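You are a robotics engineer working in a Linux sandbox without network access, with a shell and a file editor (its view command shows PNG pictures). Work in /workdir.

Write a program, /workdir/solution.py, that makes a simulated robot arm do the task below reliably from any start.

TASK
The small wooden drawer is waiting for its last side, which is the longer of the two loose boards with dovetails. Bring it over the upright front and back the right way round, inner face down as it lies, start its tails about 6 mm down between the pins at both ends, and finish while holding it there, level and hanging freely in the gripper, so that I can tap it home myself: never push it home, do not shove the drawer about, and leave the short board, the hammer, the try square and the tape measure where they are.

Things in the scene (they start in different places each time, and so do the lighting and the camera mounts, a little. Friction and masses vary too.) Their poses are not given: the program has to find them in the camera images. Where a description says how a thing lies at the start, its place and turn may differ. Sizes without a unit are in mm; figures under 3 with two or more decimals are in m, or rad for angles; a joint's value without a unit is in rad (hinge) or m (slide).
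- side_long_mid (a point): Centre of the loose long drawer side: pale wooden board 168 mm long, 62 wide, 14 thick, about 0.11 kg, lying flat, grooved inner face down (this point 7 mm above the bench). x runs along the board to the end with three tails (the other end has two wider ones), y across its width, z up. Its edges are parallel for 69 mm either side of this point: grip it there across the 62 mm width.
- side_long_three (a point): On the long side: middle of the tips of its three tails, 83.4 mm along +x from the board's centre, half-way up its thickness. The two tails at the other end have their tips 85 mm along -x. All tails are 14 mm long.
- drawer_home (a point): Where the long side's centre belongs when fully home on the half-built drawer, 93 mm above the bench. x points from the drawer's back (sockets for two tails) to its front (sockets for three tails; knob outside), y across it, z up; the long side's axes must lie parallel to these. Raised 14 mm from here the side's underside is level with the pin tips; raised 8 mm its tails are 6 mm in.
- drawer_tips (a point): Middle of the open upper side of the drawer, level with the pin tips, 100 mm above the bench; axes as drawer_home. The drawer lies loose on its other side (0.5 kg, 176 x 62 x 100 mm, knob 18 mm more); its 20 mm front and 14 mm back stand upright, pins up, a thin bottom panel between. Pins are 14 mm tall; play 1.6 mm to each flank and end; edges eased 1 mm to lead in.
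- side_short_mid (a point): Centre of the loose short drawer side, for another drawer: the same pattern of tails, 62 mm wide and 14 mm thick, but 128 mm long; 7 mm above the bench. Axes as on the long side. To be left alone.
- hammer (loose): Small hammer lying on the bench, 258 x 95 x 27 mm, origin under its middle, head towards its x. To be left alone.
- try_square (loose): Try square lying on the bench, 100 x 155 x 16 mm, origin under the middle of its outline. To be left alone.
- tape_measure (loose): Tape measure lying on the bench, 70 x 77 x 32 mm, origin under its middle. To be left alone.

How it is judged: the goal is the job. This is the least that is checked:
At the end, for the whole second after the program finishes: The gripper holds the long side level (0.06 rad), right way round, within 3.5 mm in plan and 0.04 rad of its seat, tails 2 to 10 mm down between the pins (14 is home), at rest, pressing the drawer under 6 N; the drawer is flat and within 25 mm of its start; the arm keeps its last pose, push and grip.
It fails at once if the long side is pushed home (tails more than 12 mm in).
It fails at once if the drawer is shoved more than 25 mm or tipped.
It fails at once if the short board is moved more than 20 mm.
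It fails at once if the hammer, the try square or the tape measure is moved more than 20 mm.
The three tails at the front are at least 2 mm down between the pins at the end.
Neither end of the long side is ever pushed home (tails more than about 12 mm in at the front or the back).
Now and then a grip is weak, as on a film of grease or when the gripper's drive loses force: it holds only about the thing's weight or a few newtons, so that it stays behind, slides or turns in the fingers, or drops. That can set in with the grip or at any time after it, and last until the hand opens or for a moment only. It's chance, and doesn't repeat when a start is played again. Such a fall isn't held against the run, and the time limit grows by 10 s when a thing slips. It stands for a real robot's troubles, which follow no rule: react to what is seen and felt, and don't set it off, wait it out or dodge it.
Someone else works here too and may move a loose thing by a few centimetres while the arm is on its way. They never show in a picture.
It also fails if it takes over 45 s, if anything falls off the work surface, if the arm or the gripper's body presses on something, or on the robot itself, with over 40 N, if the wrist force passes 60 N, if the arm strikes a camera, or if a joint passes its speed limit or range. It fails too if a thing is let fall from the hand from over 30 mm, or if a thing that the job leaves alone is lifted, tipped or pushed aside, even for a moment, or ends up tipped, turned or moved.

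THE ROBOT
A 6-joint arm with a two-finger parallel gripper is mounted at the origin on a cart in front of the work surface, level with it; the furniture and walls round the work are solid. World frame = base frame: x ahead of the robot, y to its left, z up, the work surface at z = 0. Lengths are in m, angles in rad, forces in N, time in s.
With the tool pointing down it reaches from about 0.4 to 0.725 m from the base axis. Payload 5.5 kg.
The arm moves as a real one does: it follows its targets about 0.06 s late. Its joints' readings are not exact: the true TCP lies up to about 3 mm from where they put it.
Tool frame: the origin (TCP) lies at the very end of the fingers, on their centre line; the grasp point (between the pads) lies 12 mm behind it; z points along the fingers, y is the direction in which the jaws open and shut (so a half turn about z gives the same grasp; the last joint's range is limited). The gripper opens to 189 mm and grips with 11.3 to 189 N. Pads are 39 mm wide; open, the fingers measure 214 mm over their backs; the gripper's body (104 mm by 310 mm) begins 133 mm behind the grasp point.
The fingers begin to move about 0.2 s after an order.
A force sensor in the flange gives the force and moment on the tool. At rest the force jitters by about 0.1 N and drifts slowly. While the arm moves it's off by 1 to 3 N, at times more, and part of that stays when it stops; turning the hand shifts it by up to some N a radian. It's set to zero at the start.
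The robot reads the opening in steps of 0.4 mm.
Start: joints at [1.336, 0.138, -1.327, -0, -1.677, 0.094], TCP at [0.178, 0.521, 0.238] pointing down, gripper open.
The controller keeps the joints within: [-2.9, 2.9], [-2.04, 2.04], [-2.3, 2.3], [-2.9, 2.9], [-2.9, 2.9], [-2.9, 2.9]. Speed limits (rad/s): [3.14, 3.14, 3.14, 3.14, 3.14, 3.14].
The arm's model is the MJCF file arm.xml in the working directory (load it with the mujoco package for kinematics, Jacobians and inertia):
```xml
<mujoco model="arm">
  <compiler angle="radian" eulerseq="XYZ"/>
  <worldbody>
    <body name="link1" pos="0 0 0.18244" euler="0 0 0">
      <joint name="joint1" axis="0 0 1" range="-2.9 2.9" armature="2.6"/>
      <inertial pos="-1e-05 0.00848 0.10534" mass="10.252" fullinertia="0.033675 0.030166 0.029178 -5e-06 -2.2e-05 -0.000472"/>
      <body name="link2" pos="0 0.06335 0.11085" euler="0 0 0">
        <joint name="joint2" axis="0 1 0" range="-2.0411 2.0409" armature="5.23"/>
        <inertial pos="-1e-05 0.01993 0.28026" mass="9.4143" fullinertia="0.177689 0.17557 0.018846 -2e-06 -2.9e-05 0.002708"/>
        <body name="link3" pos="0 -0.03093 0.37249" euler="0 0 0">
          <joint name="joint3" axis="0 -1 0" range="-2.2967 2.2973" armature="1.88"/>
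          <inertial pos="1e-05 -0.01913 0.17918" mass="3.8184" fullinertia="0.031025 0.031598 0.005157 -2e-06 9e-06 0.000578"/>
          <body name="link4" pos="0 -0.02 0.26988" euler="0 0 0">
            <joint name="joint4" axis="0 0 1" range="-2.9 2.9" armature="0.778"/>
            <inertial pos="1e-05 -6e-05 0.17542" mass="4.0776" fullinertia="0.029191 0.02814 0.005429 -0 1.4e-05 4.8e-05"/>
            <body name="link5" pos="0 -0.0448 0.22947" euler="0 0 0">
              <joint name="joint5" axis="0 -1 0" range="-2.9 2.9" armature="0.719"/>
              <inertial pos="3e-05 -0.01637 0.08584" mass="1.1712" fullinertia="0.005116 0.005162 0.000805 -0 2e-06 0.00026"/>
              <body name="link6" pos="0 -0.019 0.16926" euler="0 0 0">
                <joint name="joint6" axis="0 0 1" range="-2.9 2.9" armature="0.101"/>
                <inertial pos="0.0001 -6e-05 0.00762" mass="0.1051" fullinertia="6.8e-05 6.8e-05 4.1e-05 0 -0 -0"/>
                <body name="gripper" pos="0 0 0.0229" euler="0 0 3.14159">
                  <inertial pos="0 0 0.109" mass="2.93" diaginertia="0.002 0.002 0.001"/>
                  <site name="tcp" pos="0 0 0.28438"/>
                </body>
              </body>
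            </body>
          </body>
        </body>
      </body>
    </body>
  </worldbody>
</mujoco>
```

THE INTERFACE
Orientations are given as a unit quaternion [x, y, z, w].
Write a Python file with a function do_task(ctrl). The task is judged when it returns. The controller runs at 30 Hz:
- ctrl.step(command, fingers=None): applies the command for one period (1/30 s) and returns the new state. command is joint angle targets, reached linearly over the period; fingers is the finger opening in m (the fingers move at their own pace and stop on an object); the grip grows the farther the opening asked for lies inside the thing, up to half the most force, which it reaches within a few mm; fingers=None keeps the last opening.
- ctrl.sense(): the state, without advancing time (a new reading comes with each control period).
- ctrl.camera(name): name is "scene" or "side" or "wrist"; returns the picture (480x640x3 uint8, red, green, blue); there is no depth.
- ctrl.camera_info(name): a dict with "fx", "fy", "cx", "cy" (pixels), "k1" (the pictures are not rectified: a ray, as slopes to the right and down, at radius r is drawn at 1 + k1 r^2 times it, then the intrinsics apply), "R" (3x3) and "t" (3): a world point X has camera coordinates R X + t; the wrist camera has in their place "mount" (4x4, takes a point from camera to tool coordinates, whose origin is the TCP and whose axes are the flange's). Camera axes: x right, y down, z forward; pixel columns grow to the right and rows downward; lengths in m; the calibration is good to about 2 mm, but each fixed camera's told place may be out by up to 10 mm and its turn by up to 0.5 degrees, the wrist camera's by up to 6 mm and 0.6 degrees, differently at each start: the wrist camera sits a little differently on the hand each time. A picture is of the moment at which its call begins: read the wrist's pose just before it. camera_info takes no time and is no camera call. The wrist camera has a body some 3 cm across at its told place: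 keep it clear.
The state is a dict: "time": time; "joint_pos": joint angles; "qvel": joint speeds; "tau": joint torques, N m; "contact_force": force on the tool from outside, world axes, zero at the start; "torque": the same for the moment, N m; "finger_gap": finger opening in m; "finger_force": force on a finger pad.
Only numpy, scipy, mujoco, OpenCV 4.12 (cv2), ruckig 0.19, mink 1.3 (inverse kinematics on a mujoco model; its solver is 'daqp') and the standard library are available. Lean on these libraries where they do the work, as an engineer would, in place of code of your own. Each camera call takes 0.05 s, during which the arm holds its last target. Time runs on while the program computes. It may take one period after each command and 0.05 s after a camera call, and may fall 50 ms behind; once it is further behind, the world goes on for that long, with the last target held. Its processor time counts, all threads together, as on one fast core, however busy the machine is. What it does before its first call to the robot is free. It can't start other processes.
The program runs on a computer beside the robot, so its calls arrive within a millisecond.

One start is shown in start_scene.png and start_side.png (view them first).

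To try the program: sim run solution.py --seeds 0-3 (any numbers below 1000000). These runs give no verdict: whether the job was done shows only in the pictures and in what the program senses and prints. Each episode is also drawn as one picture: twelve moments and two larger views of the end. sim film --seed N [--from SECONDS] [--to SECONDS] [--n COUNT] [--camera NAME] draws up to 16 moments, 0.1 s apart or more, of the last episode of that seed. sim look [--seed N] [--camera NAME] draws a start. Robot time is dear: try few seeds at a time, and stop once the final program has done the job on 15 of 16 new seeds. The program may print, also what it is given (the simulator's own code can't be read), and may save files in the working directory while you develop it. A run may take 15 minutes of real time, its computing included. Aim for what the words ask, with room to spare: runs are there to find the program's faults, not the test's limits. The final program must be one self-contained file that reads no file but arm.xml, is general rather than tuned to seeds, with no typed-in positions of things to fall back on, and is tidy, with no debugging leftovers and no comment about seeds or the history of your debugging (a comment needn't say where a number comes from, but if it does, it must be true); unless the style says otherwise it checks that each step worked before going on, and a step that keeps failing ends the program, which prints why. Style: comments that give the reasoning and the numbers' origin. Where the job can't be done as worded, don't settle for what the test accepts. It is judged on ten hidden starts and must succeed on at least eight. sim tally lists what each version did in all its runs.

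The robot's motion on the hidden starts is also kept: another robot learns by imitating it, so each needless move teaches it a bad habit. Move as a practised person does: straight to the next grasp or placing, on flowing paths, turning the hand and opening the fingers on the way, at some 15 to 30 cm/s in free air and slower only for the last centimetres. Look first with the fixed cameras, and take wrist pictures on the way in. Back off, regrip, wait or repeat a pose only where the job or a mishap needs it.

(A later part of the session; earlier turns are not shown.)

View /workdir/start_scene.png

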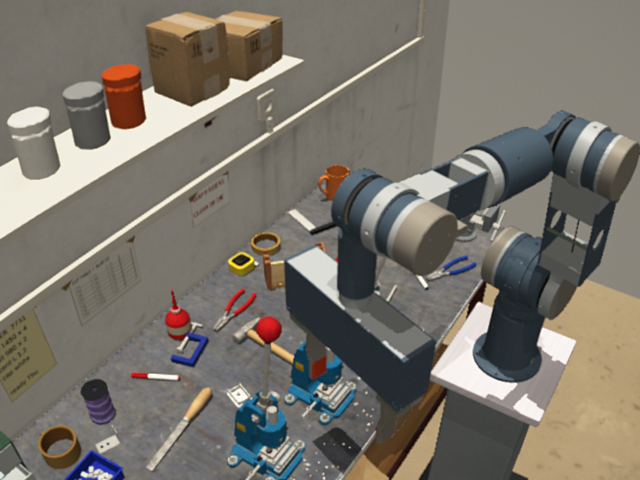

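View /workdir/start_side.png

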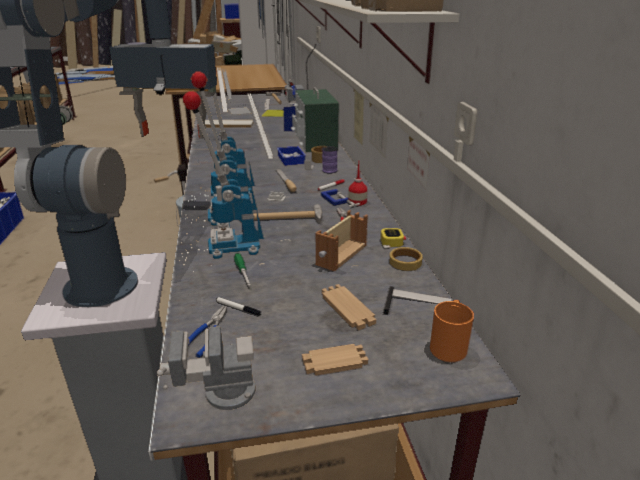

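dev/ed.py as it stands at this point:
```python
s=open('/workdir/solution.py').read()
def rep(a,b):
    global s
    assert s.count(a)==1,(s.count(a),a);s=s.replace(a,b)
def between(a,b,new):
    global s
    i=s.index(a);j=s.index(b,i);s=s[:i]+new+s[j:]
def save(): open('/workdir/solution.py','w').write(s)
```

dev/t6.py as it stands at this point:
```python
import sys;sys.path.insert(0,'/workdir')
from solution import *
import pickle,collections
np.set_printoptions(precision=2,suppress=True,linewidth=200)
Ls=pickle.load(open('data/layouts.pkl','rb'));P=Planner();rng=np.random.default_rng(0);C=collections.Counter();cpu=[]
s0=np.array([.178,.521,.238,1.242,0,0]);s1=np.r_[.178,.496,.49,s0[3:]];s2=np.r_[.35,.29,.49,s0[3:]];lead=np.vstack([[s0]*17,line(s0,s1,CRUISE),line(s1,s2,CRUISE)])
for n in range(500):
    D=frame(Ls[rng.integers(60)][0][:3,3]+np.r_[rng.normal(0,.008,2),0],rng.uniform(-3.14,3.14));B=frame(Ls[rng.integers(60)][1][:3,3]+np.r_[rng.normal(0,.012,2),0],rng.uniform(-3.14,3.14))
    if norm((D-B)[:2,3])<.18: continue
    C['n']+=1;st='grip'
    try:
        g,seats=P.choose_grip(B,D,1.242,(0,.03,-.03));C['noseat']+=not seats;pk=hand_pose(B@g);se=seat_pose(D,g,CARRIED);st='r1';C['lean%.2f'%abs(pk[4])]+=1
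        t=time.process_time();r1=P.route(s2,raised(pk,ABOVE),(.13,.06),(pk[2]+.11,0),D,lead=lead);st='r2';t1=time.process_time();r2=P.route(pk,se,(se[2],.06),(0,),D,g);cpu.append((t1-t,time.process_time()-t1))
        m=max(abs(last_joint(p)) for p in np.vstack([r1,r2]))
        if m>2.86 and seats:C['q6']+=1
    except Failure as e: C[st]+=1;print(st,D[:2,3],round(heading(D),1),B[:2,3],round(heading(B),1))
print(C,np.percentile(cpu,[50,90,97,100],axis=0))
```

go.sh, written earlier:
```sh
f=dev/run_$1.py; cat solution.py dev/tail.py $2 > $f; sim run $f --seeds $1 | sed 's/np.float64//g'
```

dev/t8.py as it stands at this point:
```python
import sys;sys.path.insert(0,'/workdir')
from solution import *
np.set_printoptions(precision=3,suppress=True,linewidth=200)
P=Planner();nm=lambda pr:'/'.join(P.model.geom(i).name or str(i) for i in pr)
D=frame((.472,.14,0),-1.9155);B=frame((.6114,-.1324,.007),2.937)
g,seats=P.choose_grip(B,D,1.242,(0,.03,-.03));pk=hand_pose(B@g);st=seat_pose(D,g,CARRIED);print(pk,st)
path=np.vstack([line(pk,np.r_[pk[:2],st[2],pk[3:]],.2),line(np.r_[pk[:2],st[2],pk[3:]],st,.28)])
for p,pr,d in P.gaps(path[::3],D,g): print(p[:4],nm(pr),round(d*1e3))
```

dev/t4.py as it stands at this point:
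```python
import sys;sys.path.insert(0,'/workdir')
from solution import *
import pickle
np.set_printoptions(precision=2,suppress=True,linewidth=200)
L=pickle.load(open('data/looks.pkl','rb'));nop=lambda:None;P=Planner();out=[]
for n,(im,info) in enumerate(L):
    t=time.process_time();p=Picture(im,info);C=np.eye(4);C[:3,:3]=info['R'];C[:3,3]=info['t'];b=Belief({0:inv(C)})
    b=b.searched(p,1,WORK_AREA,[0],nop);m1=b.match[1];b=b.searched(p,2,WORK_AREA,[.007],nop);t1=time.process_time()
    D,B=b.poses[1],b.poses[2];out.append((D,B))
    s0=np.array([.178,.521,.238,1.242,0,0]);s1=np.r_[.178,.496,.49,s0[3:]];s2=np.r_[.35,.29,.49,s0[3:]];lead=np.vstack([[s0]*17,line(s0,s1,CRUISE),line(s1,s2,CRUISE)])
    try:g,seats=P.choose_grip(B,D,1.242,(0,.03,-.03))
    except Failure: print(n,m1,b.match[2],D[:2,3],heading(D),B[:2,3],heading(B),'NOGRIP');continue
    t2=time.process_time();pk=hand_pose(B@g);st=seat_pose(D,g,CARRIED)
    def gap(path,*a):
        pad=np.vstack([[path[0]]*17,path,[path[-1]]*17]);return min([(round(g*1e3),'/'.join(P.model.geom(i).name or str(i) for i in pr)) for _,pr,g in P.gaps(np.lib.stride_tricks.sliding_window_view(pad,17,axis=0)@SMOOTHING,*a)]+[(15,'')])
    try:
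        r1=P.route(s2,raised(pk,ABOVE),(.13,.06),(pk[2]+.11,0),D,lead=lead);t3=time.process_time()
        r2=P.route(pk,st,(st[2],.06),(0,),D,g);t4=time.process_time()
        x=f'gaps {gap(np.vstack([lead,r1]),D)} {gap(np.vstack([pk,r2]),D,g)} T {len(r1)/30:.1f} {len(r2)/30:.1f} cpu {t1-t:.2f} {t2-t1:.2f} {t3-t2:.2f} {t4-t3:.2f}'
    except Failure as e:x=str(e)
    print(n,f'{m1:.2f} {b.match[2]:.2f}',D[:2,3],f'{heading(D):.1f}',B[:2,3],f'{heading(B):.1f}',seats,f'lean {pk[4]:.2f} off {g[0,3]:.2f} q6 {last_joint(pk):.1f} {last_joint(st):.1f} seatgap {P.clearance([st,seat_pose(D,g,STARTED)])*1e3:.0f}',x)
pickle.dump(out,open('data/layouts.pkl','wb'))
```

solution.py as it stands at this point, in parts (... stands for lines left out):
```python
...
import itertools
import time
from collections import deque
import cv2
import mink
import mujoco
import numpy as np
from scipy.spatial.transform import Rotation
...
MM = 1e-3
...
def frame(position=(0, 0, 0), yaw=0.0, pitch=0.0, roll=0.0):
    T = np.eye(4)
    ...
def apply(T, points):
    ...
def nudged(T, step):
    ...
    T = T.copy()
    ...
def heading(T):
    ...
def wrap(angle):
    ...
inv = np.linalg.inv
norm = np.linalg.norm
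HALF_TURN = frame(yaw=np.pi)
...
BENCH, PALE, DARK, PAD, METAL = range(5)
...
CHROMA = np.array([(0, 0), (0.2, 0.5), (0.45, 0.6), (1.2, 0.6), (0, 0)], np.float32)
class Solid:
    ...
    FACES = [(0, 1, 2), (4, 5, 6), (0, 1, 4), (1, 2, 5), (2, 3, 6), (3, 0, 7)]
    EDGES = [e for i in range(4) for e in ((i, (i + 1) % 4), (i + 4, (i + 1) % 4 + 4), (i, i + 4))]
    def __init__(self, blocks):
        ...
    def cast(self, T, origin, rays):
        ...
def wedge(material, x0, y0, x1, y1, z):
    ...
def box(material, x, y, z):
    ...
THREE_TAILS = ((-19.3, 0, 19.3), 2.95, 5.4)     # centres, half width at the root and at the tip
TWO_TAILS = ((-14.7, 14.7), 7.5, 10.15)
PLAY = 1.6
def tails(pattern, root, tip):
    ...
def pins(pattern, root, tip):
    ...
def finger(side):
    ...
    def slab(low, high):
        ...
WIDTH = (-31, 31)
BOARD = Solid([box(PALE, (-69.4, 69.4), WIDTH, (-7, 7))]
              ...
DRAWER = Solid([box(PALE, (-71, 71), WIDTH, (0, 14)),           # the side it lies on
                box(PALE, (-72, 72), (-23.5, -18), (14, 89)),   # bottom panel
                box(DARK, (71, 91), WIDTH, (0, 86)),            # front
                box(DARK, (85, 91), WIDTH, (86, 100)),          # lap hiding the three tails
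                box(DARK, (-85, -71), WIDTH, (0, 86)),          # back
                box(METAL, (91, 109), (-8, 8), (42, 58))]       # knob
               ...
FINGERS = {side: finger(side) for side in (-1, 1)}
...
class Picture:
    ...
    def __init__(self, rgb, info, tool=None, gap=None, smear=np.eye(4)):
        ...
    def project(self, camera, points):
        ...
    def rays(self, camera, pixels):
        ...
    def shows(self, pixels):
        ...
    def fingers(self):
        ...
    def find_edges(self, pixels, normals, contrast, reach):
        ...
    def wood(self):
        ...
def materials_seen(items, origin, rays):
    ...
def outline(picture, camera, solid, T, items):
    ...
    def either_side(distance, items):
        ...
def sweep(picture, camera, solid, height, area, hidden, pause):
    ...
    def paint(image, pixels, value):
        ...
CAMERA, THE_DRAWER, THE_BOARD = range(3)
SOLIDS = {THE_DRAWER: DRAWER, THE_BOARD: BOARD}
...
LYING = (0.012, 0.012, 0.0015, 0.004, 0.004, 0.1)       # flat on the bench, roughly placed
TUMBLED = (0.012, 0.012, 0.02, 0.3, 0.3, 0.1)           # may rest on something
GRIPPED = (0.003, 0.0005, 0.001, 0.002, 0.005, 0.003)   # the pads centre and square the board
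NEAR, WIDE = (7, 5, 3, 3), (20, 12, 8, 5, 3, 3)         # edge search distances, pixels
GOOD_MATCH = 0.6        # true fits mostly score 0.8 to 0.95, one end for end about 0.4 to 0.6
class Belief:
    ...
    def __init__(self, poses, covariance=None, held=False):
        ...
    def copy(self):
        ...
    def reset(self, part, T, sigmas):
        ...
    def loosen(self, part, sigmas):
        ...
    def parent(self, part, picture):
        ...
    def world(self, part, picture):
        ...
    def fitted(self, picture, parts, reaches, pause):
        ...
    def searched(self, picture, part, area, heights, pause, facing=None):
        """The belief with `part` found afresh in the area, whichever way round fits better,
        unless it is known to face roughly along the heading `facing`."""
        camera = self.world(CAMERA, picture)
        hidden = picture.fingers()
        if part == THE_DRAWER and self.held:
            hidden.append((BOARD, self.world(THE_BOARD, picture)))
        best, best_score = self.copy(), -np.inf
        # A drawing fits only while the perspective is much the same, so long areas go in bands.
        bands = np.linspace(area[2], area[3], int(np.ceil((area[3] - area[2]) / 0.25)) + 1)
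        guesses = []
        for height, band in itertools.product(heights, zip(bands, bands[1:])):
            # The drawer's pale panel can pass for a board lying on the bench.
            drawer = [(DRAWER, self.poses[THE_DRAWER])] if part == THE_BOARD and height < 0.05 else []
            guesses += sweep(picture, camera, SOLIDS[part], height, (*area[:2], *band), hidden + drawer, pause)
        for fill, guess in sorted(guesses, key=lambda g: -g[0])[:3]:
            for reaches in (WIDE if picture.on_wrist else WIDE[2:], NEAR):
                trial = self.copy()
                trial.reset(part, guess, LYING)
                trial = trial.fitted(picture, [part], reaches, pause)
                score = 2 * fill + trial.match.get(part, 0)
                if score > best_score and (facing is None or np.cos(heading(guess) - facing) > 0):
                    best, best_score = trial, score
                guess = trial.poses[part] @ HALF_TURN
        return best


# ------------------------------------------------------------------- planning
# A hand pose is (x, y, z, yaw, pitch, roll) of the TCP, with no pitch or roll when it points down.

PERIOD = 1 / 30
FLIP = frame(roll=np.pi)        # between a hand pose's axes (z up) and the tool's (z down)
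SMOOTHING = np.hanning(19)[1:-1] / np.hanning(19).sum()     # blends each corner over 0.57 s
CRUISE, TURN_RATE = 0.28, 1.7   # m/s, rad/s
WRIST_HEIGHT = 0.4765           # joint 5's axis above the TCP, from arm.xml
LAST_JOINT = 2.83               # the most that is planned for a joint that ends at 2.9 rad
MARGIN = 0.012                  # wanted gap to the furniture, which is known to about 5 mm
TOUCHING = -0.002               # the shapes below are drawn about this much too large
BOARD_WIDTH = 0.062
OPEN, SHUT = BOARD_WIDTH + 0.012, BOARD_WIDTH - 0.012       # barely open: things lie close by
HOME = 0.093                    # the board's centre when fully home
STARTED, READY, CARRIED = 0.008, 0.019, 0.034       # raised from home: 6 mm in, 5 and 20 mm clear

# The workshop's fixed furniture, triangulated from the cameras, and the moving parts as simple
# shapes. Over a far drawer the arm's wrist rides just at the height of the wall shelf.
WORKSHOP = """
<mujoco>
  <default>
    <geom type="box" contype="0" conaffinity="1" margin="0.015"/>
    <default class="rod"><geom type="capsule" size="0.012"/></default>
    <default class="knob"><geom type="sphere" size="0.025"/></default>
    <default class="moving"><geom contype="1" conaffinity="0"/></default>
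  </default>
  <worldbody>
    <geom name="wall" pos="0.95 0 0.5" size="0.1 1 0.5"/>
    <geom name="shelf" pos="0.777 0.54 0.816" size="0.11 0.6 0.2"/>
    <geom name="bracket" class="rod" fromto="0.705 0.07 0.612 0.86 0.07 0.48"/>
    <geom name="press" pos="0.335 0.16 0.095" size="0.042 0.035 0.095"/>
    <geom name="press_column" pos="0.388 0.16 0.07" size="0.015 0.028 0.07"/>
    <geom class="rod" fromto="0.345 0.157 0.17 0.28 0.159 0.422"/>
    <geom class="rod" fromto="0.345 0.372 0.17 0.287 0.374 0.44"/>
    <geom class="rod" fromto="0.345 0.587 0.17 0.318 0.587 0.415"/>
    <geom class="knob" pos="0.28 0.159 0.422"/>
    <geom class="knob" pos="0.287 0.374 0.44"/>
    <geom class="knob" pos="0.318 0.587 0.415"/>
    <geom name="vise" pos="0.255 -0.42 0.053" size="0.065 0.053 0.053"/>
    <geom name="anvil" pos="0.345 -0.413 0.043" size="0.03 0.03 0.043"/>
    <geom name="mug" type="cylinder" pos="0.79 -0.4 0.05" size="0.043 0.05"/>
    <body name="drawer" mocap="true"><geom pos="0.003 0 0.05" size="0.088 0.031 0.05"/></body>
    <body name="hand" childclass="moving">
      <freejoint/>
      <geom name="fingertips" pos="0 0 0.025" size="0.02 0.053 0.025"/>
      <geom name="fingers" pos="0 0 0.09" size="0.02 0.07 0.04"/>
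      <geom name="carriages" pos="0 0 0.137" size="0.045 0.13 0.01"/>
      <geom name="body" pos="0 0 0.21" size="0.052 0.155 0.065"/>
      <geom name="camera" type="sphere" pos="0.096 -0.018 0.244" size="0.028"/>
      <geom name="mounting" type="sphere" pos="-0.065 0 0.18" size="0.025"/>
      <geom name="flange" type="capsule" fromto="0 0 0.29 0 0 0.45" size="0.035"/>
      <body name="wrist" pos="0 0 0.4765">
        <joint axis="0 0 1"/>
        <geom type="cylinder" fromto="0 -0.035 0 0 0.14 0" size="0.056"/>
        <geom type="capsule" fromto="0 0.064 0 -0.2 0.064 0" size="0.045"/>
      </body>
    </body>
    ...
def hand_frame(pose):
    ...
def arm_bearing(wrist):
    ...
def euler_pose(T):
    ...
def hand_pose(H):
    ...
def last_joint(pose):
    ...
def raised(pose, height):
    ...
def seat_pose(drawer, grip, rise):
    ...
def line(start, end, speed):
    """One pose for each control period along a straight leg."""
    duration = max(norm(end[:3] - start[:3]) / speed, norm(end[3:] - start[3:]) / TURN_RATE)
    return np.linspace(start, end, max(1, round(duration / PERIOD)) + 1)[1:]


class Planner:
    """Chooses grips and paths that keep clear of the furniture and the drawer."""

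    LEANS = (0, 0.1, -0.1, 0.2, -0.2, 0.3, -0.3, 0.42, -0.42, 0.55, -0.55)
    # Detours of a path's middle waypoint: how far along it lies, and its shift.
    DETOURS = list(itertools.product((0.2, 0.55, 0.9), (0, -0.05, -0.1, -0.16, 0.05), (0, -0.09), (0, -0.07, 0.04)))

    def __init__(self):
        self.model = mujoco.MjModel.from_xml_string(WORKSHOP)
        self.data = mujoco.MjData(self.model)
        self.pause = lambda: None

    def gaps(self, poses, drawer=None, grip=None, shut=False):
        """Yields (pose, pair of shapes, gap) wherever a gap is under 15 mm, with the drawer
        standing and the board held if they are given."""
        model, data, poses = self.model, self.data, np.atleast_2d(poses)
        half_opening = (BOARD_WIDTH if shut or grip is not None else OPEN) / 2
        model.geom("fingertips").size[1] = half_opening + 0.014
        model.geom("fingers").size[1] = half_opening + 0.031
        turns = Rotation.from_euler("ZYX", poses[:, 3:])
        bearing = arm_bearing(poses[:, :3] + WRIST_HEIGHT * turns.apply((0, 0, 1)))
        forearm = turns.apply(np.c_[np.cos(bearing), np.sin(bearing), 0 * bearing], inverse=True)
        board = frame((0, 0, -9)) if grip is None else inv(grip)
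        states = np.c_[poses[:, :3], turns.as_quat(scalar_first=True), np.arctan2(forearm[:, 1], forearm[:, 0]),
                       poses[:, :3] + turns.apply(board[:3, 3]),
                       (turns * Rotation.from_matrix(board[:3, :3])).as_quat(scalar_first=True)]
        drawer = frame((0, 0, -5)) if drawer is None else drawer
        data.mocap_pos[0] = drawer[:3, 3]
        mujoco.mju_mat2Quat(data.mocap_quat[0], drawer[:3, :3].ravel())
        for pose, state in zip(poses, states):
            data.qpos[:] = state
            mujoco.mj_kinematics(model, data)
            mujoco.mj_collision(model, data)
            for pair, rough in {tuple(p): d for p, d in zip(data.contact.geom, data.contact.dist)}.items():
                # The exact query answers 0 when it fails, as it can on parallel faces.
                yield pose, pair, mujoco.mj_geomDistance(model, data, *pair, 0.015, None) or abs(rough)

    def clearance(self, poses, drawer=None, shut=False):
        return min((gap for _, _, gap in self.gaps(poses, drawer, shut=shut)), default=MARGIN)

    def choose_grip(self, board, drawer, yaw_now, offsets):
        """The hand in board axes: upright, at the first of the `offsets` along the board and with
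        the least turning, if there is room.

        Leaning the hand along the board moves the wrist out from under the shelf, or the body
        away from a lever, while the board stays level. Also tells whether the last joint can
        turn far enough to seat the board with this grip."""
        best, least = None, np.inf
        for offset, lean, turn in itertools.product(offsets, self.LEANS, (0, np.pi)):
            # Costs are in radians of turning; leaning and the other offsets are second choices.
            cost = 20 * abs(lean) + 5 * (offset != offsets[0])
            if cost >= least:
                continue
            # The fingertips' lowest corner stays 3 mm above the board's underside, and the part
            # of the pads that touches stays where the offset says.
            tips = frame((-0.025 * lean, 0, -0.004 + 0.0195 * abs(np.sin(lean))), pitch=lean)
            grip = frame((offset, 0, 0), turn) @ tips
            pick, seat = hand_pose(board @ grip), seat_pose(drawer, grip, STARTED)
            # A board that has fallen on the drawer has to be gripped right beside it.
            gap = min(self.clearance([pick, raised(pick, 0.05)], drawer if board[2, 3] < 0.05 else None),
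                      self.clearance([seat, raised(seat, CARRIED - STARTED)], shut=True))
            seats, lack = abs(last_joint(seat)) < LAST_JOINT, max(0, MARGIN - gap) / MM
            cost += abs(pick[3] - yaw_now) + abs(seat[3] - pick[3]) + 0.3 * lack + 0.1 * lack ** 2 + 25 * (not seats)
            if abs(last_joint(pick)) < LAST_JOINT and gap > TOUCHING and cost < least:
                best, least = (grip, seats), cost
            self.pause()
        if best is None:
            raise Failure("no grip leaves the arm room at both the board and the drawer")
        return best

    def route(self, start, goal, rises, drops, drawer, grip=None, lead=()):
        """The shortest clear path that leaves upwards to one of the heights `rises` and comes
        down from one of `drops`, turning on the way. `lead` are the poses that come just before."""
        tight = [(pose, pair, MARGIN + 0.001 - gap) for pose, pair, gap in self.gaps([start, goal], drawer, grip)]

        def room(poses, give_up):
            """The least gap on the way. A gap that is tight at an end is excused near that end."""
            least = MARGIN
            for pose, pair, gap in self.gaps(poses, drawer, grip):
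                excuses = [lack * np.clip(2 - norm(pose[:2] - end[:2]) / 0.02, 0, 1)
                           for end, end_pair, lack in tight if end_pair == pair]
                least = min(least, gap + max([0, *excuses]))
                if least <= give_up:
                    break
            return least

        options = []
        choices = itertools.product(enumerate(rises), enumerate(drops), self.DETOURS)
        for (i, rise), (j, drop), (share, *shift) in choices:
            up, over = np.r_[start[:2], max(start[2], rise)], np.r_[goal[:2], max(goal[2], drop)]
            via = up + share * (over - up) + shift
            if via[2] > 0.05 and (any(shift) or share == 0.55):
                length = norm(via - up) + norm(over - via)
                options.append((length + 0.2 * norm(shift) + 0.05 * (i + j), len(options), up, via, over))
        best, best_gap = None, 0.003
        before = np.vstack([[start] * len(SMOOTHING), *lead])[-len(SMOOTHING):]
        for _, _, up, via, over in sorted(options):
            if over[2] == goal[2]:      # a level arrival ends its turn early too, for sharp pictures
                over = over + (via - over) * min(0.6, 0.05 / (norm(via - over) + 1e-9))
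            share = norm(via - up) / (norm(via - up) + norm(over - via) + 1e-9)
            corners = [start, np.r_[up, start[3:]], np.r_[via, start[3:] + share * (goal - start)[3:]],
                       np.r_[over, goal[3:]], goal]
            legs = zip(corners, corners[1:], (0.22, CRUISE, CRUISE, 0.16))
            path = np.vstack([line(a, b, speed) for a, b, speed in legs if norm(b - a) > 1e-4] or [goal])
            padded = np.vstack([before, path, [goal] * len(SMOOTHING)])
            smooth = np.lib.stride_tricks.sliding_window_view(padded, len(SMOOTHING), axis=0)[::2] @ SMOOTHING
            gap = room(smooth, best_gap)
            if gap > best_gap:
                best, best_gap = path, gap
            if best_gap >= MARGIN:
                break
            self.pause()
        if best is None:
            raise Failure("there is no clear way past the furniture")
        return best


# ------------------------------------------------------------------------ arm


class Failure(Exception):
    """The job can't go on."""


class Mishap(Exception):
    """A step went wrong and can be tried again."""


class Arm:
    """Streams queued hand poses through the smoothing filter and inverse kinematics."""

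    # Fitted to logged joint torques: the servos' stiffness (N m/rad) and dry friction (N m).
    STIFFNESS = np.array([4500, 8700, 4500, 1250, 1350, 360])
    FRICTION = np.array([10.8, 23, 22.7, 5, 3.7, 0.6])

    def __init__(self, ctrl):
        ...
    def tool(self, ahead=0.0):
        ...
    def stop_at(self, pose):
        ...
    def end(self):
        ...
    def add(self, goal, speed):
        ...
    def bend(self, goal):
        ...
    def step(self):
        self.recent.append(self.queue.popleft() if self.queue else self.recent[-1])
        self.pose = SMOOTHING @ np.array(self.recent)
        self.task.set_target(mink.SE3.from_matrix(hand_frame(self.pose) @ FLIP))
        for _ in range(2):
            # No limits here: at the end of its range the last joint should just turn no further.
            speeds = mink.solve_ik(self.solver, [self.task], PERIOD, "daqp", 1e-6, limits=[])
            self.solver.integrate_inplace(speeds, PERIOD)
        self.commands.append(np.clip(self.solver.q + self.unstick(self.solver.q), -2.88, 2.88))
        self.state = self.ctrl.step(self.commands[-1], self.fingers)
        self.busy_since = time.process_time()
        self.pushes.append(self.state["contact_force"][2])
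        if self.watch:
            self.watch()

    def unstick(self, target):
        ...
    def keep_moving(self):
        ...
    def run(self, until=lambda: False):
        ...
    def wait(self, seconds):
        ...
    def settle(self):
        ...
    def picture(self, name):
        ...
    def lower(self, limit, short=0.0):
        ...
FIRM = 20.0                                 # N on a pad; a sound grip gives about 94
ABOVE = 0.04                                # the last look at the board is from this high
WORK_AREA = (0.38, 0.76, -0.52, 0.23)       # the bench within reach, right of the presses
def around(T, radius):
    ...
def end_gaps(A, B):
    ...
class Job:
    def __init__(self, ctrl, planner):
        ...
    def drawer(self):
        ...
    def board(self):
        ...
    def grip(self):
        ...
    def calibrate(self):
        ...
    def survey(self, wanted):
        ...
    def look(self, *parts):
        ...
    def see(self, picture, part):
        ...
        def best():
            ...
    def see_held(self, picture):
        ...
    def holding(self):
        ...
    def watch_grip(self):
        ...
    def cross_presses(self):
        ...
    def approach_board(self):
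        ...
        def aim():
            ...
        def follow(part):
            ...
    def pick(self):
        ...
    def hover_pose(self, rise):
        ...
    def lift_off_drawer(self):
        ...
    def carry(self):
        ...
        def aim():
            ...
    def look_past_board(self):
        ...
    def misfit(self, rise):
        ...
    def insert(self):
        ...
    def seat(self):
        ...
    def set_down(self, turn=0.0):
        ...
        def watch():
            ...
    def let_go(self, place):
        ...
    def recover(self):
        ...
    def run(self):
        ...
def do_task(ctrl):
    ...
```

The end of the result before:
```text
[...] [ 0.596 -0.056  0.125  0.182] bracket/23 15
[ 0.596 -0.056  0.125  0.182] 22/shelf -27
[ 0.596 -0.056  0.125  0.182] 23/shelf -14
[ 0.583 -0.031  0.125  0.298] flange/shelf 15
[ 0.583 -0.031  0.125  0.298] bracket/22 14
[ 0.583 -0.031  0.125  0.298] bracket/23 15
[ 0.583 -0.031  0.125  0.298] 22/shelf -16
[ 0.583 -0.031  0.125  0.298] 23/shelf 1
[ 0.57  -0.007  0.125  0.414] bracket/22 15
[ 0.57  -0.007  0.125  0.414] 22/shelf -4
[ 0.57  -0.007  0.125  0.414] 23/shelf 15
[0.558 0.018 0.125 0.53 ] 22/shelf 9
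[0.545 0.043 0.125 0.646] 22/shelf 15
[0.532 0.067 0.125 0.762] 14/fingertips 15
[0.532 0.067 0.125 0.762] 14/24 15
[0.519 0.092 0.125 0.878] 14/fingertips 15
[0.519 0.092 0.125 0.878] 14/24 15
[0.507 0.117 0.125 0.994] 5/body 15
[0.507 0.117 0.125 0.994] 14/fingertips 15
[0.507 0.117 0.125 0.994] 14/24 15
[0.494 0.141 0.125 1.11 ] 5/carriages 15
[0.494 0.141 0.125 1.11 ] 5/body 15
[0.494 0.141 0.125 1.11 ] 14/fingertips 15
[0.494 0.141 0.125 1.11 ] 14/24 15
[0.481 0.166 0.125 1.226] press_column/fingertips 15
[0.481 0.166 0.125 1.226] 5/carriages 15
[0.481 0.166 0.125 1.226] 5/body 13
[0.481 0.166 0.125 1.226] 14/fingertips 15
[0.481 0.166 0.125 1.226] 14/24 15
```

```bash
cd /workdir; cat >> dev/t8.py <<'E'
print('---')
try: print(len(P.route(pk,st,(st[2],.06),(0,),D,g)))
except Failure: print('fail')
for share,*shift in P.DETOURS:
    up=np.r_[pk[:2],.06];over=st[:3];via=up+share*(over-up)+shift
    if via[2]<.05: continue
    over = over + (via - over) * min(0.6, 0.05 / (norm(via - over) + 1e-9));sh=norm(via - up) / (norm(via - up) + norm(over - via))
    c=[pk,np.r_[up,pk[3:]],np.r_[via,pk[3:]+sh*(st-pk)[3:]],np.r_[over,st[3:]],st]
    path=np.vstack([line(a,b,.25) for a,b in zip(c,c[1:])]);m=min((round(d*1e3),nm(pr),p[:3].round(2).tolist()) for p,pr,d in P.gaps(path,D,g))
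    if m[0]>-8:print(share,shift,m)
E
python dev/t8.py | sed -n '/---/,$p'
```

```text
---
fail
0.2 [0, 0, 0] (1, '14/24', [0.53, 0.08, 0.11])
0.2 [0, -0.09, 0] (0, '5/body', [0.49, 0.14, 0.12])
0.2 [-0.05, 0, 0] (-3, '14/24', [0.52, 0.06, 0.1])
0.2 [-0.05, 0, 0.04] (0, '22/shelf', [0.59, -0.1, 0.09])
0.2 [-0.05, -0.09, 0] (-3, '5/body', [0.49, 0.14, 0.12])
0.2 [-0.05, -0.09, 0.04] (-7, '22/shelf', [0.57, -0.16, 0.1])
0.2 [-0.1, 0, 0.04] (-5, '5/body', [0.48, 0.14, 0.12])
0.2 [-0.1, -0.09, 0] (-6, '5/body', [0.48, 0.14, 0.12])
0.2 [-0.1, -0.09, 0.04] (-6, '5/body', [0.48, 0.14, 0.12])
0.2 [0.05, -0.09, 0] (0, '22/shelf', [0.6, -0.07, 0.09])
0.55 [0, 0, 0] (1, '14/24', [0.53, 0.07, 0.1])
0.55 [0, 0, 0.04] (-7, '22/shelf', [0.59, -0.04, 0.1])
0.55 [0, -0.09, 0] (-1, '5/body', [0.49, 0.14, 0.12])
0.55 [-0.05, 0, 0] (-6, '14/24', [0.5, 0.05, 0.1])
0.55 [-0.05, 0, 0.04] (-3, '5/body', [0.49, 0.14, 0.13])
0.55 [-0.05, -0.09, 0] (-6, '5/body', [0.48, 0.14, 0.12])
0.55 [-0.05, -0.09, 0.04] (-5, '5/body', [0.48, 0.14, 0.13])
0.55 [0.05, 0, 0] (-7, '22/shelf', [0.6, 0.03, 0.1])
0.55 [0.05, -0.09, 0] (-6, '22/shelf', [0.6, -0.06, 0.1])
0.9 [0, 0, 0] (0, '14/24', [0.53, 0.07, 0.1])
0.9 [0, 0, 0.04] (0, '22/shelf', [0.58, -0.03, 0.1])
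0.9 [0, -0.09, 0] (-5, '5/body', [0.48, 0.14, 0.12])
0.9 [0, -0.09, 0.04] (-3, '5/body', [0.48, 0.14, 0.13])
0.9 [0.05, 0, 0] (3, '22/shelf', [0.59, -0.01, 0.09])
0.9 [0.05, -0.09, 0] (3, '22/shelf', [0.58, -0.03, 0.1])
```

```bash
cd /workdir/dev; python - <<'E'
from ed import *
rep('''LAST_JOINT = 2.83 ''','''SHOULDER = (0, 0, 0.2933)       # joint 2's axis, from arm.xml
# From there to the wrist, joint 3 meets its stop at 0.374 m and has to race as 0.872 m nears.
SPAN = (0.38, 0.83)
LAST_JOINT = 2.83 ''')
rep('''        <geom type="capsule" fromto="0 0.064 0 -0.2 0.064 0" size="0.045"/>
''','''        <geom type="capsule" fromto="0 0.064 0 -0.2 0.064 0" size="0.045"/>
        <site name="forearm_end" pos="0 0.064 0"/>
''')
rep('''        standing and the board held if they are given."""''','''        standing and the board held if they are given. The ends of the arm's span count as shapes."""''')
rep('''            mujoco.mj_collision(model, data)
''','''            span = norm(data.site_xpos[0] - SHOULDER)
            spare = min(span - SPAN[0], SPAN[1] - span)
            if spare < 0.015:
                yield pose, "span", spare
            mujoco.mj_collision(model, data)
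''')
between('''        options = []
        choices = itertools''','''        if best is None:
            raise Failure("there is no clear way''','''        best, best_gap = None, 0.003
        before = np.vstack([[start] * len(SMOOTHING), *lead])[-len(SMOOTHING):]
        for enough, waypoints in self.ways(start, goal, rises, drops):
            if best_gap >= enough:
                break
            speeds = [0.22] + [CRUISE] * (len(waypoints) - 1) + [0.16]
            legs = zip([start, *waypoints], [*waypoints, goal], speeds)
            path = np.vstack([line(a, b, speed) for a, b, speed in legs if norm(b - a) > 1e-4] or [goal])
            padded = np.vstack([before, path, [goal] * len(SMOOTHING)])
            smooth = np.lib.stride_tricks.sliding_window_view(padded, len(SMOOTHING), axis=0)[::2] @ SMOOTHING
            gap = room(smooth, best_gap)
            if gap > best_gap:
                best, best_gap = path, gap
            self.pause()
''')
rep('''    def route(self, start''','''    def ways(self, start, goal, rises, drops):
        """Yields (gap that makes it needless, waypoints), short ways first: those with one plain
        detour, then for the tightest corners some with two waypoints placed at random."""
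        plain, wild, random = [], [], np.random.default_rng(0)
        for (i, rise), (j, drop) in itertools.product(enumerate(rises), enumerate(drops)):
            up, over = raised(start, max(0, rise - start[2])), raised(goal, max(0, drop - goal[2]))
            for share, *shift in self.DETOURS:
                via = up[:3] + share * (over - up)[:3] + shift
                if via[2] > 0.05 and (any(shift) or share == 0.55):
                    cost = norm(via - up[:3]) + norm(over[:3] - via) + 0.2 * norm(shift) + 0.05 * (i + j)
                    plain.append((cost, up, via, over))
            wild.append((up, over))
        for _, up, via, over in sorted(plain, key=lambda way: way[0]):
            if over[2] == goal[2]:      # a level arrival ends its turn early too, for sharp pictures
                over = over + np.r_[via - over[:3], 0, 0, 0] * min(0.6, 0.05 / (norm(via - over[:3]) + 1e-9))
            share = norm(via - up[:3]) / (norm(via - up[:3]) + norm(over[:3] - via) + 1e-9)
            yield MARGIN, [up, np.r_[via, start[3:] + share * (goal - start)[3:]], over]
        for (up, over), spread in zip(itertools.cycle(wild), np.linspace(0.03, 0.09, 600)):
            along, turned = np.sort(random.random((2, 2, 1)), axis=1)
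            vias = up + np.c_[along * (over - up)[:3], turned * (over - up)[3:]]
            vias[:, :3] += random.normal(0, (spread, spread, spread / 3), (2, 3))
            if vias[:, 2].min() > 0.04:
                yield MARGIN / 2, [up, *vias, over]

    def route(self, start''')
rep('''        self.commands.append(np.clip(self.solver.q + self.unstick(self.solver.q), -2.88, 2.88))
''','''        change = np.clip(self.solver.q + self.unstick(self.solver.q), -2.88, 2.88) - self.commands[-1]
        self.commands.append(self.commands[-1] + change / max(1, abs(change).max() / (self.FASTEST * PERIOD)))
''')
rep('''    FRICTION = np.array([10.8, 23, 22.7, 5, 3.7, 0.6])
''','''    FRICTION = np.array([10.8, 23, 22.7, 5, 3.7, 0.6])
    FASTEST = 2.4       # rad/s, against a limit of 3.14
''')
save()
E
cd ..; sed -i "s#nm=lambda pr:'/'#nm=lambda pr:pr if pr=='span' else '/'#" dev/t5.py dev/t7.py dev/t8.py; sed -i "s#(round(g\*1e3),'/'#(round(g*1e3),pr if pr=='span' else '/'#" dev/t4.py
python dev/t8.py | sed -n '/---/,$p' | head -2;python dev/t4.py > t4.txt; grep -v "lean -\?0.00 off -\?0.00" t4.txt; grep span t4.txt | wc -l; python dev/t6.py
```

```text
---
58
8 0.83 0.96 [ 0.61 -0.04] 1.3 [ 0.57 -0.31] -2.9 True lean 0.42 off 0.01 q6 -0.5 1.5 seatgap 12 gaps (-13, 'span') (12, '22/wall') T 3.3 1.7 cpu 0.65 0.04 0.28 0.08
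13 0.91 0.96 [0.6  0.11] 1.2 [ 0.55 -0.16] -1.1 True lean -0.10 off 0.00 q6 1.0 -1.0 seatgap 15 gaps (-13, 'span') (15, '') T 2.7 2.2 cpu 0.63 0.01 0.01 0.00
15 0.63 0.59 [0.62 0.06] 2.0 [ 0.45 -0.34] -0.0 True lean 0.20 off -0.01 q6 -0.5 -1.7 seatgap 15 gaps (-13, 'span') (15, '') T 3.0 2.2 cpu 0.78 0.02 0.01 0.00
16 0.83 0.94 [ 0.67 -0.02] 1.6 [ 0.55 -0.29] -0.7 True lean -0.55 off 0.01 q6 0.4 -1.9 seatgap 13 gaps (-13, 'span') (13, 'wall/body') T 3.0 2.2 cpu 0.75 0.04 0.01 0.00
18 0.86 0.94 [0.63 0.13] 2.3 [ 0.62 -0.28] -1.8 True lean -0.20 off -0.01 q6 -1.8 1.3 seatgap 12 gaps (-13, 'span') (15, '') T 3.0 2.1 cpu 0.64 0.02 0.01 0.00
22 0.86 0.97 [0.48 0.13] -1.9 [ 0.59 -0.13] 2.9 True lean 0.20 off -0.02 q6 0.1 -0.7 seatgap 15 gaps (-13, 'span') (7, 'bracket/22') T 2.7 1.8 cpu 0.63 0.04 0.17 0.14
27 0.82 0.97 [ 0.63 -0.04] 2.3 [ 0.48 -0.35] 3.1 True lean -0.10 off -0.00 q6 -0.6 1.0 seatgap 12 gaps (-13, 'span') (12, '22/shelf') T 3.1 1.9 cpu 0.73 0.01 0.01 0.00
28 0.84 0.96 [0.66 0.04] -2.4 [ 0.54 -0.17] -0.4 True lean 0.20 off -0.01 q6 0.2 2.4 seatgap 14 gaps (-13, 'span') (13, '22/shelf') T 3.0 2.0 cpu 0.62 0.02 0.10 0.08
31 0.84 0.98 [0.64 0.03] 2.0 [ 0.57 -0.41] 1.5 True lean 0.20 off -0.01 q6 -1.9 -1.8 seatgap 10 gaps (-13, 'span') (10, '22/shelf') T 3.4 2.2 cpu 0.70 0.01 0.01 0.00
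32 0.91 0.93 [ 0.63 -0.  ] 1.4 [ 0.5  -0.21] -0.9 True lean 0.55 off -0.01 q6 0.4 -1.0 seatgap 12 gaps (-13, 'span') (12, '22/shelf') T 2.9 2.0 cpu 0.76 0.04 0.28 0.12
34 0.78 0.97 [0.67 0.06] 0.4 [ 0.58 -0.38] 0.6 True lean -0.20 off 0.01 q6 -1.3 -0.3 seatgap 15 gaps (-13, 'span') (15, '') T 3.3 2.2 cpu 0.62 0.01 0.01 0.00
38 0.92 0.95 [0.49 0.09] 1.5 [ 0.56 -0.12] -3.0 True lean 0.20 off 0.01 q6 -0.2 1.7 seatgap 15 gaps (-13, 'span') (15, '') T 2.5 1.6 cpu 0.63 0.01 0.11 0.08
40 0.77 0.96 [ 0.63 -0.02] -2.2 [ 0.5  -0.13] -1.4 True lean -0.20 off -0.01 q6 -2.0 -1.1 seatgap 15 gaps (-13, 'span') (15, '') T 2.5 1.3 cpu 0.73 0.01 0.01 0.00
42 0.82 0.95 [0.46 0.16] 1.3 [ 0.5 -0.2] -1.7 True lean -0.10 off 0.03 q6 -1.9 2.4 seatgap 8 gaps (-13, 'span') (6, '5/body') T 2.8 2.8 cpu 0.74 0.04 0.01 0.15
45 0.85 0.95 [0.6  0.12] 2.1 [ 0.59 -0.14] -1.6 True lean -0.10 off -0.00 q6 -1.8 1.4 seatgap 15 gaps (-13, 'span') (15, '') T 2.5 2.1 cpu 0.71 0.01 0.10 0.03
49 0.83 0.95 [0.65 0.06] -0.9 [ 0.54 -0.3 ] -2.4 True lean 0.20 off 0.01 q6 -1.1 -1.9 seatgap 10 gaps (-13, 'span') (10, '22/shelf') T 3.1 2.1 cpu 0.74 0.02 0.02 0.01
52 0.79 0.95 [ 0.62 -0.07] -0.4 [ 0.48 -0.31] -2.8 True lean 0.10 off 0.00 q6 -0.7 -2.7 seatgap 12 gaps (-13, 'span') (15, '') T 3.0 2.3 cpu 0.76 0.01 0.01 0.00
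55 0.72 0.93 [0.5  0.13] -0.0 [ 0.44 -0.39] -1.7 True lean 0.00 off -0.03 q6 -2.0 -2.7 seatgap 12 gaps (-13, 'span') (12, 'press_column/24') T 3.2 2.4 cpu 0.75 0.04 0.01 0.00
61 0.85 0.98 [0.62 0.14] 2.0 [ 0.54 -0.11] -1.8 True lean -0.20 off -0.01 q6 -1.6 1.6 seatgap 15 gaps (-13, 'span') (15, '') T 2.5 2.3 cpu 0.63 0.01 0.01 0.00
62 0.70 0.93 [ 0.64 -0.06] -2.1 [ 0.6  -0.31] 3.1 True lean -0.30 off -0.01 q6 -0.5 -1.2 seatgap 12 gaps (-13, 'span') (11, '22/shelf') T 3.1 1.6 cpu 0.78 0.02 0.01 0.00
63 0.88 0.97 [0.64 0.05] -2.0 [ 0.47 -0.29] 1.4 True lean 0.30 off -0.01 q6 -1.7 1.9 seatgap 12 gaps (-13, 'span') (12, '22/shelf') T 3.0 2.5 cpu 0.65 0.03 0.01 0.15
71 0.84 0.98 [0.68 0.  ] -1.5 [ 0.49 -0.47] 3.1 True lean -0.55 off -0.04 q6 -0.9 -1.9 seatgap 4 gaps (-13, 'span') (4, 'wall/body') T 3.5 2.5 cpu 0.73 0.05 0.01 0.00
74 0.75 0.97 [0.66 0.05] -1.2 [ 0.64 -0.29] 1.5 True lean -0.42 off 0.01 q6 -2.1 1.7 seatgap 15 gaps (-13, 'span') (8, 'mug/carriages') T 2.9 2.2 cpu 0.64 0.05 0.09 0.04
78 0.76 0.93 [ 0.61 -0.06] -0.4 [ 0.58 -0.21] -0.5 True lean -0.10 off 0.00 q6 0.3 0.4 seatgap 12 gaps (-13, 'span') (15, '') T 2.8 1.2 cpu 0.73 0.01 0.01 0.00
82 0.82 0.97 [0.64 0.01] 2.0 [ 0.47 -0.31] -1.4 True lean -0.30 off -0.01 q6 -2.4 1.5 seatgap 15 gaps (-13, 'span') (15, '') T 3.0 2.6 cpu 0.76 0.03 0.01 0.00
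83 0.83 0.97 [0.67 0.05] -1.2 [ 0.5  -0.15] 1.4 True lean -0.42 off 0.01 q6 -1.9 1.7 seatgap 13 gaps (-13, 'span') (13, '22/shelf') T 2.5 2.4 cpu 0.62 0.04 0.01 0.00
84 0.84 0.92 [ 0.65 -0.07] 1.8 [ 0.5  -0.31] 0.8 True lean -0.42 off 0.01 q6 -1.6 -2.1 seatgap 15 gaps (-13, 'span') (15, '') T 3.0 1.6 cpu 0.63 0.03 0.01 0.00
88 0.77 0.94 [0.65 0.04] 0.4 [ 0.47 -0.35] -2.9 True lean 0.20 off 0.01 q6 -0.7 2.8 seatgap 12 gaps (-13, 'span') (11, 'anvil/24') T 3.1 2.6 cpu 0.62 0.02 0.01 0.00
96 0.91 0.98 [ 0.65 -0.01] 0.0 [ 0.59 -0.14] -0.2 True lean -0.10 off 0.00 q6 0.0 0.0 seatgap 10 gaps (-13, 'span') (10, '22/shelf') T 2.6 1.2 cpu 0.72 0.01 0.01 0.00
99 0.88 0.97 [0.66 0.  ] -2.3 [ 0.62 -0.16] -0.7 True lean -0.30 off -0.01 q6 -2.7 -0.9 seatgap 15 gaps (-13, 'span') (15, '') T 2.8 1.8 cpu 0.61 0.02 0.04 0.01
100
grip [0.67 0.05] -2.2 [ 0.61 -0.37] -0.6
grip [0.64 0.08] -1.3 [ 0.43 -0.38] 1.8
Counter({'n': 421, 'lean0.00': 323, 'lean0.10': 46, 'lean0.20': 24, 'lean0.30': 11, 'lean0.42': 8, 'lean0.55': 7, 'noseat': 6, 'q6': 6, 'grip': 2}) [[0.01 0.  ]
 [0.02 0.03]
 [0.1  0.08]
 [0.23 0.75]]
```

```bash
cd /workdir; S="232 271 222 216"; for s in $S; do sh go.sh $s > o$s.txt 2>&1 & done; wait; for s in $S; do echo == $s; cat o$s.txt; done
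```

```text
== 232
seed 232: ran (16.93 s)
  peaks (forces smoothed over 0.04 s; joint_speed as a share of its limit): {'wrist_N': 10.32, 'joint_speed': 0.38}
  printed:
     3.30 (1,)->[] m=[0.95] tcp[366.7  54.  333.2] D[ 629.8   12.7   -0.5 1404.6   -0.4   -1.1] Fz 0.5 ff 0
     4.22 (2,)->[2] m=[0.85] tcp[ 391.2 -138.2  193.3] B[ 494.8 -198.6    6.3 -853.7   -1.8   -1.4] Fz -0.1 ff 0
     4.93 (2,)->[2] m=[0.9] tcp[ 488.4 -186.9   95. ] B[ 495.6 -199.1    7.  -850.8   -0.6    0.3] Fz 1.3 ff 0
     6.25 (2,)->[2] m=[0.92] tcp[ 486.5 -188.7   13.2] G[-13.1   0.    5.3  -0.7 551.2  -0.6] Fz 1.8 ff 95
    6.7 s: the grip has gone weak
     9.40 (2,)->[2] m=[0.93] tcp[ 487.  -189.1   12.3] B[ 495.6 -199.     7.8 -850.6   -1.7    1.1] Fz 1.1 ff 1
     9.78 (2,)->[2] m=[0.71] tcp[ 486.7 -189.6   26.5] B[ 495.8 -199.     8.2 -850.6   -2.8    1.3] Fz -0.9 ff 0
    11.10 (2,)->[2] m=[0.93] tcp[ 486.7 -188.6   14.5] G[-13.9   0.    6.6   0.  549.6  -0. ] Fz 1.6 ff 95
    11.85 (2,)->[2] m=[0.92] tcp[ 475.8 -185.8   57.7] G[-13.9   0.    6.5  -0.2 548.7  -0.2] Fz 1.7 ff 94
    13.20 (2, 1)->[2, 1] m=[0.61] tcp[545.7 -44.4 128.7] D[ 624.1    9.4   -0.2 1405.3   -0.     0.8] G[-13.9   0.    6.8  -0.4 548.9  -0.3] mis[-54.9  46.2  21.1 -50.3  84.3  21. ] Fz -2.0 ff 94
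    13.68 (2, 1)->[2, 1] m=[0.79] tcp[617.5  -6.2 134.2] D[ 623.6    8.6   -1.4 1411.5    2.3    1.1] G[-13.8  -0.    6.6  -0.8 549.4  -0.5] mis[-2.2  3.2 28.4 -2.2  4.2 27.7] Fz -1.7 ff 95
    14.23 (2, 1)->[2, 1] m=[0.95] tcp[621.5  -4.7 125.2] D[ 623.     8.3   -1.4 1412.6    2.3    1.3] G[-13.7   0.    6.6  -0.9 548.9  -0.6] mis[ 0.4 -0.5 19.   0.4 -0.3 19. ] Fz -2.0 ff 94
    15.58 (2, 1)->[2, 1] m=[0.96] tcp[621.   -5.  106.3] D[ 623.1    8.2   -1.  1413.6    1.7    1.3] G[-13.9   0.    6.6  -0.8 547.9  -0.6] mis[ 0.3  0.1 -0.5  0.3  0.2 -0.3] Fz -1.4 ff 95
    Holding the side with its tails 6.5 mm in at the front and 6.3 mm at the back.
    data/r_91497.pkl end 15.6 stalls [] pics 14
seed 232 drawn, picture: /workdir/pics/film_25_232.png
1 run
== 271
seed 271: ran (2.77 s)
  peaks (forces smoothed over 0.04 s; joint_speed as a share of its limit): {'wrist_N': 2.85, 'joint_speed': 0.35}
  printed:
    Giving up: no grip leaves the arm room at both the board and the drawer.
    data/r_25590.pkl end 1.5 stalls [] pics 2
seed 271 drawn, picture: /workdir/pics/film_24_271.png
1 run
== 222
seed 222: ran (12.37 s)
  peaks (forces smoothed over 0.04 s; joint_speed as a share of its limit): {'wrist_N': 11.17, 'joint_speed': 0.46}; upsets: ['side_long was moved 31 mm at 4.2 s']
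  printed:
     2.97 (1,)->[1] m=[0.93] tcp[417.9 155.5 373.2] D[  471.4   139.9    -1.  -1919.8     0.4     0.6] Fz 0.2 ff 0
     4.02 (2,)->[2] m=[0.96] tcp[514.3 -39.5 197.8] B[ 584.8 -118.1    6.4 2934.4    1.2    2.1] Fz 0.8 ff 0
     4.67 (2,)->[2] m=[0.95] tcp[ 575.9 -126.9   84.4] B[ 612.1 -132.3    6.9 2936.7   -0.8   -0.6] Fz 3.3 ff 0
     5.35 (2,)->[2] m=[0.95] tcp[ 624.9 -129.8   65.5] B[ 611.5 -132.3    7.2 2936.7   -1.7   -0.6] Fz 1.5 ff 0
     6.67 (2,)->[2] m=[0.95] tcp[ 638.4 -137.9    5.3] G[ -28.1    0.    -1.7 3141.1   98.9   -0.1] Fz 4.5 ff 94
     7.48 (2,)->[2] m=[0.96] tcp[ 637.2 -131.7   53.8] G[ -28.1    0.    -1.6 3140.8   98.4   -0.3] Fz -1.3 ff 94
     8.80 (2, 1)->[2, 1] m=[0.88] tcp[531.6  80.9 118. ] D[  469.9   141.1    -0.7 -1918.9     1.7     0.7] G[ -28.2    0.1   -1.5 3141.    97.2   -0.4] mis[60.7 54.  18.9 64.9 90.3 19.3] Fz -0.7 ff 94
     9.12 (2, 1)->[2, 1] m=[0.89] tcp[497.  143.4 124.6] D[  470.3   140.8    -0.4 -1916.6     1.2    -0.2] G[ -28.1    0.1   -1.4 3141.    97.    -0.3] mis[16.2 16.3 25.  16.6 27.8 25.7] Fz 1.0 ff 94
     9.67 (2, 1)->[2, 1] m=[0.97] tcp[480.  167.5 118.7] D[  470.9   140.3    -0.7 -1917.8     1.9     0.2] G[ -28.     0.    -1.5 3141.    96.1   -0.4] mis[-0.9 -0.5 19.9 -0.9 -0.8 19.8] Fz -1.4 ff 94
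    11.02 (2, 1)->[2, 1] m=[0.97] tcp[480.3 166.6  98.9] D[  470.9   140.     -0.9 -1917.7     2.      0.7] G[ -28.     0.    -1.5 3140.9   95.8   -0.4] mis[-0.3 -0.2  0.2 -0.3 -0.2  0.2] Fz -1.3 ff 95
    Holding the side with its tails 5.8 mm in at the front and 5.8 mm at the back.
    data/r_70877.pkl end 11.0 stalls [] pics 12
seed 222 drawn, picture: /workdir/pics/film_23_222.png
1 run
== 216
seed 216: ran (43.67 s)
  peaks (forces smoothed over 0.04 s; joint_speed as a share of its limit): {'wrist_N': 8.27, 'joint_speed': 0.77}; upsets: ['side_long was moved 17 mm at 4.2 s']
  printed:
     3.50 (1,)->[1] m=[0.96] tcp[445.8  15.6 321.7] D[ 664.8   -0.4   -2.1 1657.6    1.2   -1.6] Fz -0.0 ff 0
     4.45 (2,)->[2] m=[0.97] tcp[ 517.9 -186.7  195.2] B[ 560.  -268.7    5.5 -650.    -0.3   -0.1] Fz 0.7 ff 0
     5.10 (2,)->[2] m=[0.96] tcp[ 558.2 -292.9  103.8] B[ 559.6 -270.2    6.6 -650.2   -0.8   -0.2] Fz -2.5 ff 0
     6.42 (2,)->[2] m=[0.94] tcp[ 570.6 -278.6   12.9] G[  13.2    0.1    5.7    1.1 -549.1   -0.4] Fz 0.2 ff 95
     6.97 (2,)->[2] m=[0.94] tcp[ 568.1 -279.    50.5] G[  13.3    0.1    5.7    1.2 -548.2   -0.5] Fz -3.5 ff 95
     8.52 (2, 1)->None m=[0.94] tcp[635.4 -74.7 131.6] D[ 664.3   -1.2   -2.2 1659.8    1.7   -1.5] G[  13.3    0.1    5.7    1.2 -548.2   -0.5] mis[-88.7  10.8  27.1 -77.8  69.   26.7] Fz -1.9 ff 94
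    8.5 s: the board is not where it was gripped
    12.10 (2,)->[2] m=[0.94] tcp[ 569.6 -278.1   12.9] B[ 559.5 -270.5    6.9 -649.7   -1.6    0.1] Fz -1.7 ff 0
    12.52 (2,)->[2] m=[0.95] tcp[ 570.6 -278.4   27.7] B[ 559.3 -270.3    6.9 -649.7   -2.2    0.1] Fz -1.4 ff 0
    13.83 (2,)->[2] m=[0.94] tcp[ 570.3 -278.7   13.3] G[  13.7    0.1    6.2    0.  -549.4   -0.1] Fz 0.3 ff 95
    14.38 (2,)->[2] m=[0.94] tcp[ 567.8 -279.1   50.8] G[  14.9    0.     8.7   -0.5 -527.4    0. ] Fz -3.6 ff 95
    15.93 (2, 1)->None m=[0.94] tcp[635.  -74.6 131.9] D[ 664.    -1.5   -2.2 1660.2    1.8   -1.2] G[  14.9    0.     8.7   -0.5 -527.4    0. ] mis[-89.6  11.5  25.9 -78.6  69.6  22. ] Fz -2.2 ff 94
    15.9 s: the board is not where it was gripped
    20.12 (2,)->[2] m=[0.95] tcp[ 571.2 -279.3   15.7] B[ 559.8 -270.7    7.  -647.5   -2.8    0.5] Fz -1.3 ff 0
    20.50 (2,)->[2] m=[0.95] tcp[ 570.5 -279.7   26.3] B[ 559.7 -270.7    7.  -647.6   -3.2    0.5] Fz -2.2 ff 0
    21.82 (2,)->[2] m=[0.95] tcp[ 570.7 -279.    13.3] G[  13.7    0.     6.2   -0.1 -549.6   -0. ] Fz -0.1 ff 95
    22.37 (2,)->[2] m=[0.94] tcp[ 568.2 -279.4   50.9] G[  13.7    0.1    6.2   -0.1 -549.2   -0. ] Fz -4.0 ff 95
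    23.92 (2, 1)->None m=[0.94] tcp[635.  -74.9 132. ] D[ 663.7   -1.7   -2.2 1660.5    1.9   -0.9] G[  13.7    0.1    6.2   -0.1 -549.2   -0. ] mis[-88.8  10.9  27.  -77.9  69.   26.5] Fz -2.8 ff 94
    23.9 s: the board is not where it was gripped
    27.53 (2,)->[2] m=[0.95] tcp[ 570.7 -278.9   13.3] B[ 559.8 -270.7    7.  -647.6   -3.7    0.7] Fz -1.2 ff 0
    27.95 (2,)->[2] m=[0.95] tcp[ 570.5 -279.4   27.1] B[ 559.7 -270.6    7.  -647.8   -4.1    0.7] Fz -1.9 ff 0
    29.23 (2,)->[2] m=[0.95] tcp[ 570.6 -278.9   13.3] G[  13.7    0.     6.2   -0.1 -549.6   -0. ] Fz -0.7 ff 95
    29.78 (2,)->[2] m=[0.94] tcp[ 568.1 -279.4   50.9] G[  13.7    0.     6.2   -0.1 -549.    -0.1] Fz -4.9 ff 95
    31.33 (2, 1)->None m=[0.94] tcp[634.8 -75.  131.9] D[ 663.5   -1.8   -2.2 1660.8    2.    -0.7] G[  13.7    0.     6.2   -0.1 -549.    -0.1] mis[-88.8  10.9  26.9 -77.8  69.1  26.5] Fz -2.5 ff 94
    31.3 s: the board is not where it was gripped
    34.98 (2,)->[2] m=[0.95] tcp[ 570.7 -278.8   13.3] B[ 559.7 -270.7    7.  -647.7   -4.6    0.8] Fz -1.1 ff 0
    35.37 (2,)->[2] m=[0.96] tcp[ 570.4 -279.4   27. ] B[ 559.6 -270.6    6.9 -647.8   -4.8    0.8] Fz -1.1 ff 0
    36.68 (2,)->[2] m=[0.95] tcp[ 570.6 -278.9   13.3] G[  13.7    0.     6.2   -0.1 -549.5   -0. ] Fz 0.3 ff 95
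    37.23 (2,)->[2] m=[0.94] tcp[ 568.1 -279.3   50.8] G[  13.7    0.     6.2   -0.2 -549.1   -0. ] Fz -3.1 ff 95
    38.78 (2, 1)->None m=[0.94] tcp[634.7 -75.  131.9] D[ 663.3   -1.9   -2.2 1661.     2.1   -0.5] G[  13.7    0.     6.2   -0.2 -549.1   -0. ] mis[-88.8  10.9  26.9 -77.8  69.1  26.4] Fz -2.4 ff 94
    38.8 s: the board is not where it was gripped
    Giving up: five tries at the board have failed.
    data/r_34873.pkl end 42.4 stalls [] pics 28
seed 216 drawn, picture: /workdir/pics/film_22_216.png
1 run
```

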